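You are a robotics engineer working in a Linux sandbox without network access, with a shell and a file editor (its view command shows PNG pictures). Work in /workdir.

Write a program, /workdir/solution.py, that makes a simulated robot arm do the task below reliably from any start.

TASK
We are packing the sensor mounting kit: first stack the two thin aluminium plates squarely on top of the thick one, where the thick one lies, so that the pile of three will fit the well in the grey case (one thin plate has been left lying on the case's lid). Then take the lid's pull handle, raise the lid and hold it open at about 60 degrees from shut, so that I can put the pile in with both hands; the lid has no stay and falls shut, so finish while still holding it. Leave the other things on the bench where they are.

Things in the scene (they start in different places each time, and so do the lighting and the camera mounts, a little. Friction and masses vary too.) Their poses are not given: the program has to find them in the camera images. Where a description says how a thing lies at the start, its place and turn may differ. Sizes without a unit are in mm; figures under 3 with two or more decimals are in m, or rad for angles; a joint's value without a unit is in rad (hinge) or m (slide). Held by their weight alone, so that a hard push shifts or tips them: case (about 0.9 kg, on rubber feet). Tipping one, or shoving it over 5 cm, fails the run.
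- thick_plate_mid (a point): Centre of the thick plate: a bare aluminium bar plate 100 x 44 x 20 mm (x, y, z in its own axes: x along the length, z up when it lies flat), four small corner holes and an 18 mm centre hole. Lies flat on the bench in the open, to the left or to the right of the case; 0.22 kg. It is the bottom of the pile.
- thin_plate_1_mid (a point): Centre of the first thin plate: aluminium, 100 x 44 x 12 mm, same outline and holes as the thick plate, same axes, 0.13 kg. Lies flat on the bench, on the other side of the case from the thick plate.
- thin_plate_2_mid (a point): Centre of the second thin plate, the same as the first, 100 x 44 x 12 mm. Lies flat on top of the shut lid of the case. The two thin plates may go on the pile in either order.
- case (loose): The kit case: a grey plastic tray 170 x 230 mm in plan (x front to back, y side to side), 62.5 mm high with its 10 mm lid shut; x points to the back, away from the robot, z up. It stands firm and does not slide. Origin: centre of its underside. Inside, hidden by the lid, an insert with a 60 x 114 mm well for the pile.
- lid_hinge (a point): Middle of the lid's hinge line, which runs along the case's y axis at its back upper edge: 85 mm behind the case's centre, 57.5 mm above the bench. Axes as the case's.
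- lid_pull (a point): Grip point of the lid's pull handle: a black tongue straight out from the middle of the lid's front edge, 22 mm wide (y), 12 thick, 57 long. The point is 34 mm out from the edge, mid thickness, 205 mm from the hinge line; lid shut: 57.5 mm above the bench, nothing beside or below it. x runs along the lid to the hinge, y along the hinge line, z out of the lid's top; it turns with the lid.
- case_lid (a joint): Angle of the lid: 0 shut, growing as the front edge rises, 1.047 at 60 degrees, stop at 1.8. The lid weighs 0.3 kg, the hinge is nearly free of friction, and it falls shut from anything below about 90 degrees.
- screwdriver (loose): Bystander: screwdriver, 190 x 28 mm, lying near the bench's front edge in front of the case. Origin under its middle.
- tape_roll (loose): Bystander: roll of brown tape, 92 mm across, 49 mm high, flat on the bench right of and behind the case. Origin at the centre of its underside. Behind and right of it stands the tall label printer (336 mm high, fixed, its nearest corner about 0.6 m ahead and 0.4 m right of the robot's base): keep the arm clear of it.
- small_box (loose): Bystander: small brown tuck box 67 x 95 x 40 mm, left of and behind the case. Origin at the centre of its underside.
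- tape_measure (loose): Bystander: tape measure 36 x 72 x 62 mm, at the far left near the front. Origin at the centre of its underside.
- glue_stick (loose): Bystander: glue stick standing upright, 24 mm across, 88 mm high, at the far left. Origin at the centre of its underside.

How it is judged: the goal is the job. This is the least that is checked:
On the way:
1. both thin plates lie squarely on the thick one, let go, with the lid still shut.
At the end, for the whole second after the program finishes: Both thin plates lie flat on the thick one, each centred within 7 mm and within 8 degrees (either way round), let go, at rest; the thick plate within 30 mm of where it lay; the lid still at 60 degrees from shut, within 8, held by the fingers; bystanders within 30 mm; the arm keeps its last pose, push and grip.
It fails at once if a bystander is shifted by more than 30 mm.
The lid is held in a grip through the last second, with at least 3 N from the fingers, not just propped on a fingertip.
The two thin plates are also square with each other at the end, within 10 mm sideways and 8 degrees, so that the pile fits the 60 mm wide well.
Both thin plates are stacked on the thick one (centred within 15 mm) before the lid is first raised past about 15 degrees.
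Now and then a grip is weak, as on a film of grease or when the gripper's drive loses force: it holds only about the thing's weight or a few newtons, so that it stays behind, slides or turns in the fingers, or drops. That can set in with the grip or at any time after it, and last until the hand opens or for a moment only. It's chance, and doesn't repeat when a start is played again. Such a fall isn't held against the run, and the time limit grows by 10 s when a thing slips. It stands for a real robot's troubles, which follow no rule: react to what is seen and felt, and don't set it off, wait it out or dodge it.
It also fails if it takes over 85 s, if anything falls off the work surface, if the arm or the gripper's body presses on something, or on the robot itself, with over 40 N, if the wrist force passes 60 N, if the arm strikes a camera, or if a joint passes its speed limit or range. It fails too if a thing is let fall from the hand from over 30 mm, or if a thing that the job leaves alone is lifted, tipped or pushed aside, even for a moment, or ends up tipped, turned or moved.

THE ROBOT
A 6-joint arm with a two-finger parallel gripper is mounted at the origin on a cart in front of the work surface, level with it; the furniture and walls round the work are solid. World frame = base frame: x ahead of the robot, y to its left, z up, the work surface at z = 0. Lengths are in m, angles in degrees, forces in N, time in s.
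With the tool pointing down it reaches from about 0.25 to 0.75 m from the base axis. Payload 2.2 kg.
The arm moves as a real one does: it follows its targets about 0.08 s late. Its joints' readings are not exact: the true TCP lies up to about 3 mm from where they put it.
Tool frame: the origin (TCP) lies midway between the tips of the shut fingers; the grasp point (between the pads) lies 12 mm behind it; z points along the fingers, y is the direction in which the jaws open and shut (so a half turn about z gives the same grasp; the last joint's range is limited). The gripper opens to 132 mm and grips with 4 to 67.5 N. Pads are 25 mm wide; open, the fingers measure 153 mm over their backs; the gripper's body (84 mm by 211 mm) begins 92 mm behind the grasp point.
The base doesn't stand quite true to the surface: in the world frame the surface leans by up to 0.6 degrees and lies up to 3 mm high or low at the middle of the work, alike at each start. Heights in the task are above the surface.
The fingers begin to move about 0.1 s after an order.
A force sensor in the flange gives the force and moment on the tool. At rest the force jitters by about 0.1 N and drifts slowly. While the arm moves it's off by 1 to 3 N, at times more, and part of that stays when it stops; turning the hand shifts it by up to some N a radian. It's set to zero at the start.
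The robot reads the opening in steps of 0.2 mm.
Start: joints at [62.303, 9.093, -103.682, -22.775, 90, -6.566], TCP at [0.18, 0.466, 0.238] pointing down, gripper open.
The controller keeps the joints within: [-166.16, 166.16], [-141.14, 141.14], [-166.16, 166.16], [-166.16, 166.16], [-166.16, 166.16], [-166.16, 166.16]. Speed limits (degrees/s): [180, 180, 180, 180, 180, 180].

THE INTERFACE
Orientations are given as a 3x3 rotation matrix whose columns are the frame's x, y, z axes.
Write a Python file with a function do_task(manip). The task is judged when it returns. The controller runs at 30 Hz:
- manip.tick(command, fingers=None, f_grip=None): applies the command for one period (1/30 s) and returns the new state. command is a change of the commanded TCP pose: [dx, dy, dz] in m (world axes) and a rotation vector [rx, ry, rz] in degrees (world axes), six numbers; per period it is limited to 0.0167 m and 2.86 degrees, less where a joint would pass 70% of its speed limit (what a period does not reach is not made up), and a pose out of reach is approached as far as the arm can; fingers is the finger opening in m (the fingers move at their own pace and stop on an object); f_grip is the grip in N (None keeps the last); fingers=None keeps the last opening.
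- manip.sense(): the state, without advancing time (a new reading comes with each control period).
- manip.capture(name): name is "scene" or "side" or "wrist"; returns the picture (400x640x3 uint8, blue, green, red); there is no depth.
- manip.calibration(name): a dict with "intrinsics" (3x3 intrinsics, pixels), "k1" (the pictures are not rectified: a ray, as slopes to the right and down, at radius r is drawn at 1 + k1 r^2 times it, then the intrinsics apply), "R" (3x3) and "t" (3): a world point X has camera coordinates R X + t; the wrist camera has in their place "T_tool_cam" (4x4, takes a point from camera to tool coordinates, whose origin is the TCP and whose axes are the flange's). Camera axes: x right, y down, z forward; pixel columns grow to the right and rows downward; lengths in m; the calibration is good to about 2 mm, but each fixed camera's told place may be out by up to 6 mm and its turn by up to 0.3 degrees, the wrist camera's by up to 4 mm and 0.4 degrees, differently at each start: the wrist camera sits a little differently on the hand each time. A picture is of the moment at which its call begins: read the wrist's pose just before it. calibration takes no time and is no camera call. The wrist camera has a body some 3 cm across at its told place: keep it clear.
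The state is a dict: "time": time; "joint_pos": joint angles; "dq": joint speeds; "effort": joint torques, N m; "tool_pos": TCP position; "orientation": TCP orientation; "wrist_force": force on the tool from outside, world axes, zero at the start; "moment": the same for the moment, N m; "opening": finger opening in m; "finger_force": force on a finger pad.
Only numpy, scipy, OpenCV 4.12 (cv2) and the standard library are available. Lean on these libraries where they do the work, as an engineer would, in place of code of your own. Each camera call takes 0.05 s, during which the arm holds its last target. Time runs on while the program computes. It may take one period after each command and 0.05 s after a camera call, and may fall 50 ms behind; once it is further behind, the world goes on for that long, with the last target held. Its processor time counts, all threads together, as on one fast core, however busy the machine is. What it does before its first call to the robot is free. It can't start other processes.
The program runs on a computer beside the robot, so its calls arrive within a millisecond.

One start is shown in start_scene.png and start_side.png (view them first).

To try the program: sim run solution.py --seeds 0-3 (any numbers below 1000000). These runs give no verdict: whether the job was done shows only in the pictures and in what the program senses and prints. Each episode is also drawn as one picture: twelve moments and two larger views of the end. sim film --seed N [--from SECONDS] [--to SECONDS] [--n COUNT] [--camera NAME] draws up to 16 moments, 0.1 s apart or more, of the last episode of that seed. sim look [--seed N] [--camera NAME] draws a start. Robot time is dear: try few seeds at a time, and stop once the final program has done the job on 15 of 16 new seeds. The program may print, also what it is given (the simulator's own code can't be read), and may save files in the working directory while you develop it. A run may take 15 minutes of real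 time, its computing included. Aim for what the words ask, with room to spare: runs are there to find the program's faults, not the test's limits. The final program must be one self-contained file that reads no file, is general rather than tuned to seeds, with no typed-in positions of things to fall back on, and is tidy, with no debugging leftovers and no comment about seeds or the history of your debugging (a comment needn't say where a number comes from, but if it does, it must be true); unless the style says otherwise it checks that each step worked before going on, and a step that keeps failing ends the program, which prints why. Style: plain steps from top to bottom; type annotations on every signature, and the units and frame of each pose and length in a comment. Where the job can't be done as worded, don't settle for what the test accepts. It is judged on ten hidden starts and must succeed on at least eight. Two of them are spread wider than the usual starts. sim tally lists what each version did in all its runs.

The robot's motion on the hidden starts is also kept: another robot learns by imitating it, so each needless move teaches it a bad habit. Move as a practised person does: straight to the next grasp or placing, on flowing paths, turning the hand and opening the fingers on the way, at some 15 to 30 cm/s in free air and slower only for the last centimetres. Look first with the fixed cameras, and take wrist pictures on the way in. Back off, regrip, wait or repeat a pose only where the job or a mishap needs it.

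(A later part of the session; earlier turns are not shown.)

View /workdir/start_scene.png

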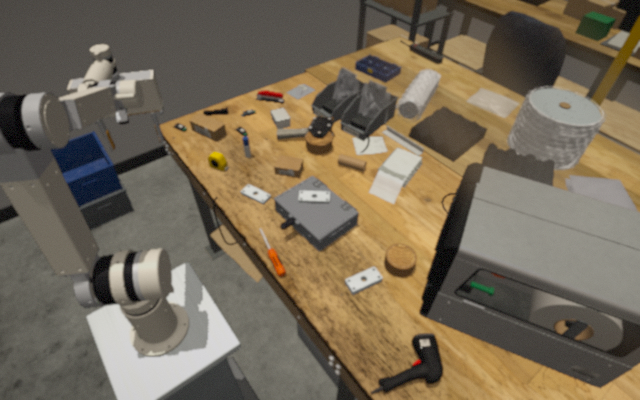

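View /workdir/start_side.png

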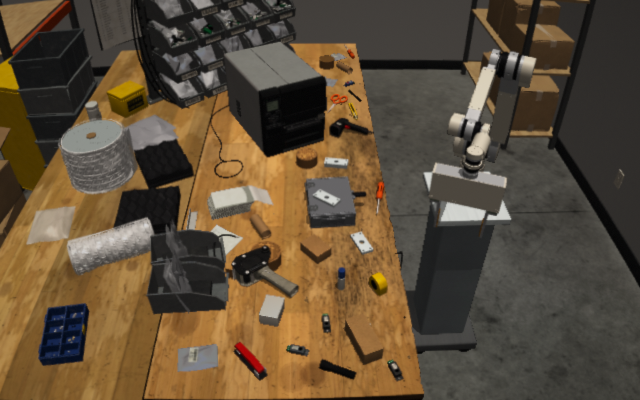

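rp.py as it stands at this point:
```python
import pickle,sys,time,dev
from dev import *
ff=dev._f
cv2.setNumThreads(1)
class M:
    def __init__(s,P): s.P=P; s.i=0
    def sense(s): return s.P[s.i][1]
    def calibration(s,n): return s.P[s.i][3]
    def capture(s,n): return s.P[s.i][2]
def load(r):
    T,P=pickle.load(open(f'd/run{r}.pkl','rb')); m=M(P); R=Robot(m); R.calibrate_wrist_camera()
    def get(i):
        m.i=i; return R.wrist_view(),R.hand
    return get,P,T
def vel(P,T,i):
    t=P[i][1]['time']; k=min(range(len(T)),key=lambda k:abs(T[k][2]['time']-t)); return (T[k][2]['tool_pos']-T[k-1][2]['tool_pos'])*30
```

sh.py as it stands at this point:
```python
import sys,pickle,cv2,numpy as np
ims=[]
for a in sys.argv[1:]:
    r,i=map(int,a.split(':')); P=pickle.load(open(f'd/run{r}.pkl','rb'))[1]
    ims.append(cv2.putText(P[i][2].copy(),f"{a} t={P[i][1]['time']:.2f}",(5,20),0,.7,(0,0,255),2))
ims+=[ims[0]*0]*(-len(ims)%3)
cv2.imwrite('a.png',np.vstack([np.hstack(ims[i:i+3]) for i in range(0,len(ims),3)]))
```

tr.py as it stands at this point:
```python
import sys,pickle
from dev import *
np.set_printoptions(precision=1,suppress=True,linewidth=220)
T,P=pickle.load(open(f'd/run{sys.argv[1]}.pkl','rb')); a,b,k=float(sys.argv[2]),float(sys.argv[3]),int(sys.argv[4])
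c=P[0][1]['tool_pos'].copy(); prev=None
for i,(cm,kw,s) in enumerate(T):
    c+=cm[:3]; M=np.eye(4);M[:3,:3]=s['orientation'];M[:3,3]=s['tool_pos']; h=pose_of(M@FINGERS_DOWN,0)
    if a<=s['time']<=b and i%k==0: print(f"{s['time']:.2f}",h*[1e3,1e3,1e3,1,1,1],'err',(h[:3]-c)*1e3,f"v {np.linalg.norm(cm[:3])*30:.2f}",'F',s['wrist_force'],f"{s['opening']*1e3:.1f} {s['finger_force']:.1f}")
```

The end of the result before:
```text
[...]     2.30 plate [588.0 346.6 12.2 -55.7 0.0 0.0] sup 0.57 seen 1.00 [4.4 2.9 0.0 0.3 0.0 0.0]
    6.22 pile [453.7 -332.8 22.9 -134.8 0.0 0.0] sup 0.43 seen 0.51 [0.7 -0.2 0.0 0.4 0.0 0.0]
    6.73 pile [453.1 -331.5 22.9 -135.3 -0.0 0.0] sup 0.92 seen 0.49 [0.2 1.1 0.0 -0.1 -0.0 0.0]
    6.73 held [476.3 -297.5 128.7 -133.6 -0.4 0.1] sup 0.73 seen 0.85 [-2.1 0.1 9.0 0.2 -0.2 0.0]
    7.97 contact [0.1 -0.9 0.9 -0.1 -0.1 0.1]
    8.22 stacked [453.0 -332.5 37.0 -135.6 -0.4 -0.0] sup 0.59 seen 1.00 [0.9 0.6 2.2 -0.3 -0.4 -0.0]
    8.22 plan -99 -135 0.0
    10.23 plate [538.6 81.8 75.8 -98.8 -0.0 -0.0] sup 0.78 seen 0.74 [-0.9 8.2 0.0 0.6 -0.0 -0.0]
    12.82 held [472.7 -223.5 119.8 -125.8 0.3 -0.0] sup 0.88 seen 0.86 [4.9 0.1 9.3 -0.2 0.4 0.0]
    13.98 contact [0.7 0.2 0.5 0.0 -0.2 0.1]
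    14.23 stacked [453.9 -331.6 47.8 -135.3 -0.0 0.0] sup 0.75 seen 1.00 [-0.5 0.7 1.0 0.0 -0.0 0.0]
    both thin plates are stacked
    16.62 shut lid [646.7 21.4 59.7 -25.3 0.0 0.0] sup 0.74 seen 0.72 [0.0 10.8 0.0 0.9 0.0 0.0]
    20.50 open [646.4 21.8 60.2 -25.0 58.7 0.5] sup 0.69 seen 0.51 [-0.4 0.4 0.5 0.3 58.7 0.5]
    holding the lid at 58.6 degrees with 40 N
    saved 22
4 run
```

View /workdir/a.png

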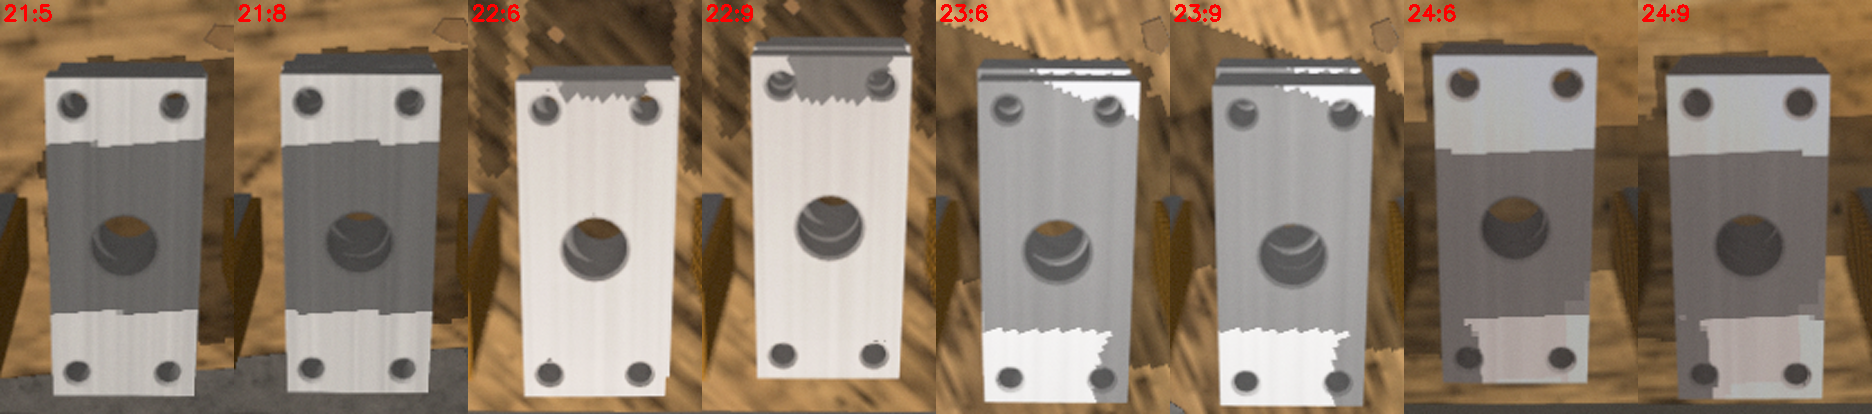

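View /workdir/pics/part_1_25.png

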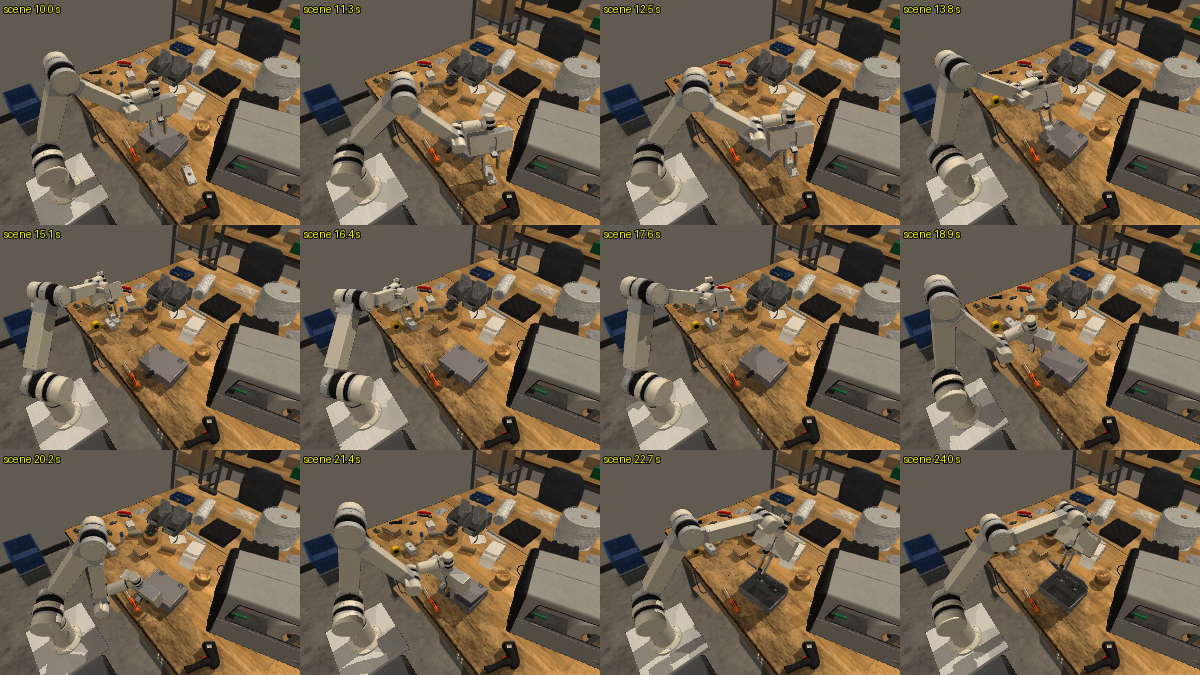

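```bash
cd /workdir; python3 - <<'E'
from rp import *
def draw(v,model,p,k=4):
    px=v.project(apply(matrix(p),model(v.eye(p))[:,:3])); im=cv2.resize(v.image.astype('u1'),None,fx=k,fy=k,interpolation=cv2.INTER_CUBIC)
    for q,s in zip(px,v.sees(px)): cv2.circle(im,tuple(np.int32((q+.5)*k)),2,(0,0,255) if s else (255,0,0),-1)
    return im[250:1400,950:1650]
get,P,T=load(24); v,H=get(5); a=draw(v,plate_model(THICK),pose(.5475,-.2508,.0229,-2.2)); print(vel(P,T,5))
get,P,T=load(22); v,H=get(6); g=pose(.453,-.3325,.035,-135.6)
for h in (THIN,.032): f=fit(v,plate_model(h),g,AT_ANY_HEIGHT,(.012,8)); print(ff(f))
cv2.imwrite('b.png',np.hstack([a,draw(v,plate_model(h),f.pose)]))
E
cat > inj.py <<'E'

# fault injection: open the fingers for a moment, `delay` s into the n-th grip
_tick=Rec.tick
def _inj(s,c,**k):
    st=s.m.sense()
    if not hasattr(s,'n'): s.n=0; s.t0=None; s.on=False; s.plan=PLANS[int(abs(s.m.calibration('scene')['t'][0])*1e5)%len(PLANS)]; print('inject',s.plan)
    if k['fingers']>0: s.on=False; s.t0=None
    elif not s.on and st['finger_force']>30: s.on=True; s.n+=1; s.t0=st['time']
    if s.t0 is not None and s.n in s.plan and 0<=st['time']-s.t0-s.plan[s.n]<0.17: k['fingers']=st['opening']+0.002 if st['finger_force']>0 else st['opening']
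    return _tick(s,c,**k)
Rec.tick=_inj
E
(cat dev.py; echo "PLANS=[{1:1.3,4:1.3}]"; cat inj.py) > devi.py; sim run devi.py --seeds 30-31 | grep -v picture
```

View /workdir/b.png

```text
[-0.03736147 -0.1431846   0.02162766]
[452.9 -332.5 37.1 -135.6 -0.4 -0.0] sup 0.60 seen 1.00
[453.1 -332.4 36.7 -135.6 -0.3 -0.0] sup 0.55 seen 1.00
seed 30: ran (30.43 s, 1.3 s of it while the program computed)
  peaks (forces smoothed over 0.04 s; joint_speed as a share of its limit): {'wrist_N': 7.05, 'joint_speed': 0.6}
  printed:
    0.48 survey [605.7 157.1 58.7 27.7 0.0 0.0] [423.1 340.3 20.0 124.0 0.0 0.0] [535.4 71.1 74.5 88.3 0.0 -0.0] [407.6 -372.9 12.0 155.6 0.0 -0.0] 0.6726205782583956
    0.48 plan 88 124 0.0
    inject {1: 1.3, 4: 1.3}
    2.70 plate [535.0 73.7 75.8 89.9 -0.0 -0.0] sup 0.65 seen 0.82 [-0.5 2.6 -0.0 1.6 -0.0 -0.0]
    4.65 pile [417.6 344.7 19.3 125.7 -0.0 -0.0] sup 0.78 seen 0.45 [-5.5 4.4 0.0 1.7 -0.0 -0.0]
    5.17 pile [418.9 345.3 19.3 125.3 -0.0 -0.0] sup 0.86 seen 0.61 [-4.2 5.0 0.0 1.3 -0.0 -0.0]
    5.17 held [442.4 306.9 124.0 122.9 2.4 -0.2] sup 0.61 seen 0.87 [3.5 0.1 3.6 0.4 2.6 -0.0]
    plate: it slipped out of the fingers
    5.92   behind [535.0 73.7 75.8 89.9 -0.0 -0.0] sup 0.00 seen 0.00
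    6.64   cand [420.8 342.0 22.0 125.2 -0.3 -1.2] sup 0.75 seen 1.00
    6.64   cand [466.8 282.7 27.2 125.1 -14.0 -0.5] sup 0.58 seen 1.00
    6.64   cand [401.3 369.6 22.1 125.2 2.0 -2.8] sup 0.39 seen 1.00
    6.64   cand [420.8 342.0 22.1 125.2 0.6 -1.8] sup 0.74 seen 1.00
    6.64   cand [422.9 344.2 63.9 125.9 9.3 3.1] sup 0.39 seen 1.00
    the plate is not squarely on the pile; taking it again
    6.64 plan 125 125 0.0
    6.69 plate [466.5 283.2 27.2 125.1 -14.1 -0.5] sup 0.66 seen 1.00 [-0.3 0.5 -0.0 0.0 -0.0 -0.0]
    7.97 pile [420.5 341.6 19.3 125.1 0.0 0.0] sup 0.95 seen 0.73 [1.5 -3.8 0.0 -0.2 0.0 0.0]
    8.08 held [467.8 283.5 25.9 125.1 -15.2 0.1] sup 0.67 seen 0.85 [-1.1 0.1 7.3 -0.1 -15.1 0.2]
    10.08 contact [1.1 0.3 0.6 -0.0 -0.1 -0.1]
    10.33 stacked [421.8 342.1 32.5 125.1 0.0 -0.0] sup 0.78 seen 1.00 [-0.3 -1.4 1.2 0.0 0.0 -0.0]
    10.33 plan -24 -55 0.0
    13.45 plate [407.0 -370.3 14.8 -24.7 0.0 -0.0] sup 0.63 seen 0.90 [-0.6 2.6 0.0 -0.3 0.0 -0.0]
    17.57 held [417.3 227.3 119.6 -50.7 -0.2 0.0] sup 0.76 seen 0.85 [-1.7 0.1 9.1 0.2 -0.3 0.0]
    18.73 contact [0.9 0.3 0.9 -0.1 -0.1 0.1]
    18.98 stacked [421.5 342.2 44.2 -54.9 -0.1 0.0] sup 0.80 seen 1.00 [0.1 1.2 0.8 0.0 -0.1 0.0]
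    both thin plates are stacked
    20.83 shut lid [601.8 162.4 58.8 28.8 0.1 -0.0] sup 0.63 seen 0.75 [-3.9 5.2 0.0 1.1 0.1 -0.0]
    lid: it slipped out of the fingers
    24.68 shut lid [600.8 160.8 58.8 28.8 -0.0 0.0] sup 0.88 seen 0.72 [-0.9 -1.6 -0.0 -0.0 -0.0 0.0]
    29.10 open [597.5 160.6 60.5 29.2 59.7 -0.0] sup 0.69 seen 0.47 [-3.4 -0.2 1.7 0.4 59.7 -0.0]
    holding the lid at 59.3 degrees with 40 N
    saved 26
seed 31: ran (13.35 s, 1.47 s of it while the program computed)
  peaks (forces smoothed over 0.04 s; joint_speed as a share of its limit): {'wrist_N': 37.22, 'joint_speed': 0.32}
  printed:
    0.35 survey [647.8 -31.3 59.9 13.3 0.0 0.0] [595.7 189.6 12.0 96.9 0.0 -0.0] [547.0 -5.2 74.5 74.2 -0.0 -0.0] [434.8 -284.4 20.0 72.8 -0.0 -0.0] -0.7298711028413192
    0.35 plan 97 73 0.0
    inject {1: 1.3, 4: 1.3}
    2.33 plate [601.1 195.3 13.0 97.7 0.0 -0.0] sup 0.84 seen 0.85 [5.5 5.8 0.0 0.8 0.0 -0.0]
    plate: it slipped out of the fingers
    5.75   behind [601.1 195.3 13.0 97.7 0.0 -0.0] sup 0.00 seen 0.00
    6.35   cand [500.8 -9.9 50.8 74.6 -6.1 -0.9] sup 0.45 seen 1.00
    6.35   cand [551.2 -3.2 58.1 73.7 19.6 -4.3] sup 0.53 seen 1.00
    6.35   cand [498.7 -11.3 77.8 74.2 0.6 0.0] sup 0.87 seen 0.99
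    6.35   cand [550.6 0.3 76.8 75.1 0.2 -4.1] sup 0.89 seen 1.00
    the plate is not squarely on the pile; taking it again
    6.35 plan 74 73 0.0
    6.40 plate [498.7 -11.3 77.8 74.2 0.6 0.0] sup 0.88 seen 1.00 [-0.0 -0.0 0.0 -0.0 -0.0 0.0]
    plate: no firm grip: 0 mm, 11 N
    8.82   behind [511.5 -14.8 77.7 73.2 0.6 -0.0] sup 0.82 seen 0.94
    the plate is not squarely on the pile; taking it again
    8.87 plan 73 73 0.0
    plate: the fingers came down on something
    9.70   behind [511.4 -14.8 77.8 73.2 0.7 -0.0] sup 0.78 seen 1.00
    the plate is not squarely on the pile; taking it again
    9.70 plan 73 73 0.0
    plate: no firm grip: 0 mm, 18 N
    11.48   behind [507.7 -14.8 76.6 73.4 0.7 -0.0] sup 0.22 seen 1.00
    12.05   cand [529.5 -46.0 17.1 72.9 -1.1 -2.2] sup 0.45 seen 0.92
    12.05   cand [584.9 -8.2 77.1 72.9 0.2 -1.0] sup 0.69 seen 0.78
    the plate is not squarely on the pile; taking it again
    stopped: a plate could not be stacked in 4 attempts
    saved 25
2 run
```

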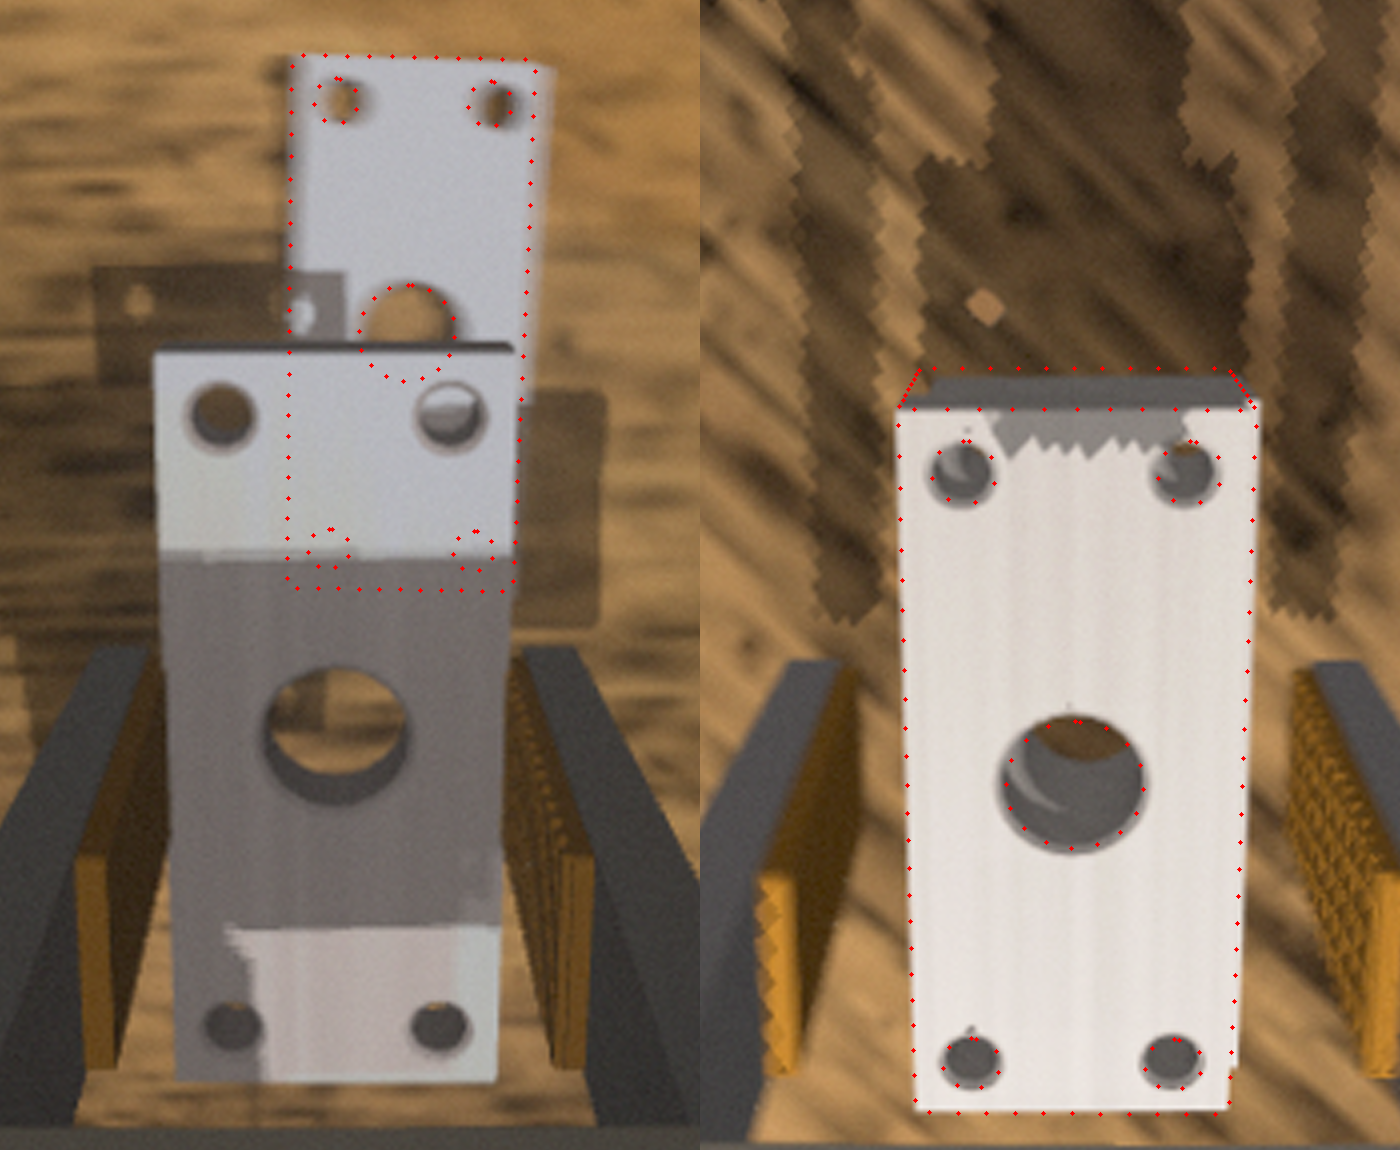

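```bash
cd /workdir; python3 sh.py 25:4 25:6 25:7 25:8 26:6 26:8; python3 tr.py 25 6.6 11.4 3
```

View /workdir/a.png

```text
6.63 [511.5 -62.3 117.4  83.6  -0.1  -0.1] err [  3.3 -12.4   0.3] v 0.16 F [-0.9 -1.6  0.3] 66.0 0.0
6.73 [508.4 -50.3 119.1  80.5  -0.1  -0.2] err [  4.8 -19.3   1.6] v 0.20 F [-0.6 -0.5 -0.6] 66.0 0.0
6.83 [504.5 -32.  118.8  77.   -0.1  -0.3] err [  4.5 -15.6   8.6] v 0.16 F [-0.6 -0.3  0.1] 66.0 0.0
6.93 [502.7 -19.3 113.5  74.8  -0.2  -0.8] err [ 3.9 -7.6 17.6] v 0.15 F [-0.8  0.9  1.5] 66.0 0.0
7.03 [502.  -15.3 100.3  74.1  -0.2  -0.9] err [ 3.3 -4.  17.5] v 0.12 F [-0.5  1.3 -0.1] 66.0 0.0
7.13 [501.1 -15.   86.9  73.9  -0.2  -0.6] err [ 2.4 -3.7 12.5] v 0.07 F [-0.2 -0.  -1.2] 66.0 0.0
7.23 [500.9 -15.   78.6  73.9  -0.2  -0.6] err [ 2.3 -3.7  8.9] v 0.04 F [ 0.6 -0.1  0.1] 66.0 0.0
7.33 [503.1 -14.7  75.6  73.9  -0.2  -0.9] err [ 4.4 -3.4  7.6] v 0.01 F [-2.2 -0.4 13.9] 66.0 6.6
7.43 [504.5 -14.6  75.5  74.   -0.2  -1.2] err [ 5.9 -3.2  7.7] v 0.00 F [ 1.9 -0.9 12.8] 56.4 6.3
7.53 [505.  -14.1  76.   74.   -0.3  -1.3] err [ 6.3 -2.8  8.2] v 0.00 F [-10.3   2.6  36.5] 31.0 17.9
7.63 [505.1 -14.   75.9  74.1  -0.3  -1.3] err [ 6.4 -2.6  8.1] v 0.00 F [-5.8  1.2 29.4] 6.3 14.6
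7.73 [504.9 -14.   75.8  74.1  -0.3  -1.3] err [ 6.2 -2.6  7.9] v 0.00 F [-4.7  1.5 23.6] 0.8 11.8
7.83 [504.9 -14.   75.8  74.1  -0.3  -1.3] err [ 6.3 -2.6  8. ] v 0.00 F [-3.9  1.1 22.7] 0.5 11.4
7.93 [504.9 -14.   75.8  74.1  -0.3  -1.3] err [ 6.3 -2.6  8. ] v 0.00 F [-3.8  1.  22.8] 0.5 11.4
8.03 [504.9 -14.   75.8  74.1  -0.3  -1.3] err [ 6.3 -2.6  8. ] v 0.00 F [-3.8  1.1 22.9] 0.5 11.4
8.13 [504.9 -14.   75.8  74.1  -0.3  -1.3] err [ 6.3 -2.6  7.7] v 0.01 F [-3.9  1.  22.9] 0.5 11.4
8.23 [504.9 -14.   75.8  74.1  -0.3  -1.3] err [ 6.3 -2.6  4. ] v 0.05 F [-3.3  1.  23.1] 0.5 11.5
8.33 [501.9 -13.5  76.1  74.1  -0.2  -0.7] err [ 3.2 -2.2 -3.4] v 0.08 F [ 1.2 -0.1  7.6] 3.6 4.0
8.43 [496.4 -12.8  78.7  74.1  -0.    0.3] err [-2.3 -1.4 -7.2] v 0.05 F [-1.2  0.1 -0.8] 26.6 0.0
8.53 [497.5 -12.6  85.5  74.1  -0.1   0.1] err [-1.2 -1.3 -2.3] v 0.01 F [-0.7 -0.1  0.7] 54.1 0.0
8.63 [498.7 -12.1  88.3  74.1  -0.1  -0.1] err [-0.  -0.8  0.4] v 0.00 F [-0.4 -0.2 -0.1] 64.5 0.0
8.73 [498.3 -11.6  88.1  74.2  -0.1   0. ] err [-0.3 -0.2  0.2] v 0.00 F [-0.8 -0.2 -0.4] 65.8 0.0
8.93 [498.6 -11.1  88.3  74.2  -0.1   0. ] err [-0.3  0.3  0.5] v 0.01 F [-0.5 -0.  -0.1] 66.0 0.0
9.03 [499.5 -11.2  88.9  74.2  -0.1  -0. ] err [-2.3  1.   1.5] v 0.04 F [-1.2  0.1 -0.8] 66.0 0.0
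9.13 [504.2 -11.9  91.2  73.9  -0.1  -0.4] err [-2.7  1.7  6.5] v 0.07 F [-1.4 -0.2  0.1] 66.0 0.0
9.23 [509.3 -12.4  87.9  73.6  -0.2  -0.3] err [-1.4  2.1  8.9] v 0.07 F [0.3 0.7 0.8] 66.0 0.0
9.33 [511.1 -12.7  79.5  73.4  -0.1   0. ] err [-0.3  2.1  6.9] v 0.06 F [-0.7 -0.6 -0.2] 66.0 0.0
9.43 [515.5 -13.3  75.8  73.4  -0.2  -0.6] err [4.1 1.5 6.1] v 0.00 F [-2.3  0.4 16.6] 66.0 7.9
9.53 [517.2 -13.5  75.6  73.4  -0.2  -0.9] err [5.8 1.2 5.9] v 0.00 F [-4.   0.5 19.4] 66.0 9.5
9.73 [517.3 -13.5  75.6  73.4  -0.2  -0.9] err [5.8 1.2 5.9] v 0.00 F [-4.   0.6 19.4] 66.0 9.5
9.83 [517.3 -13.5  75.6  73.4  -0.2  -0.9] err [5.8 1.2 6.2] v 0.01 F [-4.   0.1 19.5] 66.0 9.5
9.93 [517.5 -13.6  75.6  73.4  -0.3  -1. ] err [6.  1.2 7. ] v 0.01 F [-3.9  0.7 18.6] 66.0 9.2
10.03 [518.2 -13.7  75.4  73.4  -0.3  -1.1] err [6.8 1.1 7.5] v 0.01 F [-4.3  0.8 20.9] 66.0 10.6
10.13 [519.2 -13.8  75.5  73.4  -0.3  -1.3] err [7.7 0.9 7.7] v 0.00 F [ 2.8 -0.3 18.9] 48.5 9.4
10.23 [519.3 -13.5  75.6  73.4  -0.4  -1.3] err [7.8 1.3 7.8] v 0.00 F [-7.2  3.4 33.4] 21.8 17.1
10.33 [519.4 -13.5  75.7  73.4  -0.4  -1.3] err [7.9 1.3 7.9] v 0.00 F [-5.9  2.7 34.4] 3.3 17.4
10.43 [519.3 -13.5  75.7  73.4  -0.4  -1.3] err [7.9 1.3 7.9] v 0.00 F [-8.1  2.7 36.4] 0.7 18.5
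10.53 [519.3 -13.5  75.7  73.4  -0.4  -1.3] err [7.9 1.3 7.9] v 0.00 F [-8.1  3.  36.1] 0.5 18.3
10.63 [519.3 -13.5  75.7  73.4  -0.4  -1.3] err [7.9 1.3 7.9] v 0.00 F [-8.1  3.  36.3] 0.5 18.3
10.73 [519.3 -13.5  75.7  73.4  -0.4  -1.3] err [7.9 1.3 7.9] v 0.00 F [-7.9  3.  36.2] 0.5 18.3
10.83 [519.3 -13.5  75.6  73.4  -0.4  -1.3] err [7.9 1.3 7. ] v 0.02 F [-7.8  3.  36.2] 0.5 18.3
10.93 [519.2 -13.4  75.8  73.4  -0.4  -1.2] err [7.7 1.3 1.8] v 0.07 F [-1.   2.3 25.1] 0.5 12.9
11.03 [514.5 -12.9  76.1  73.4  -0.2  -0.3] err [ 3.   1.9 -5.9] v 0.08 F [-1.  -0.6  3.7] 10.1 2.0
11.13 [510.5 -12.3  79.8  73.4  -0.1   0.4] err [-1.   2.5 -7.2] v 0.03 F [-1.   0.5 -0.8] 35.6 0.0
11.23 [511.7 -12.5  85.9  73.4  -0.2   0.1] err [ 0.2  2.3 -1.9] v 0.00 F [-0.2  0.1  0.5] 60.2 0.0
11.33 [511.9 -12.5  87.6  73.4  -0.2   0. ] err [ 0.5  2.3 -0.1] v 0.00 F [ 0.1 -0.  -0.5] 65.3 0.0
```

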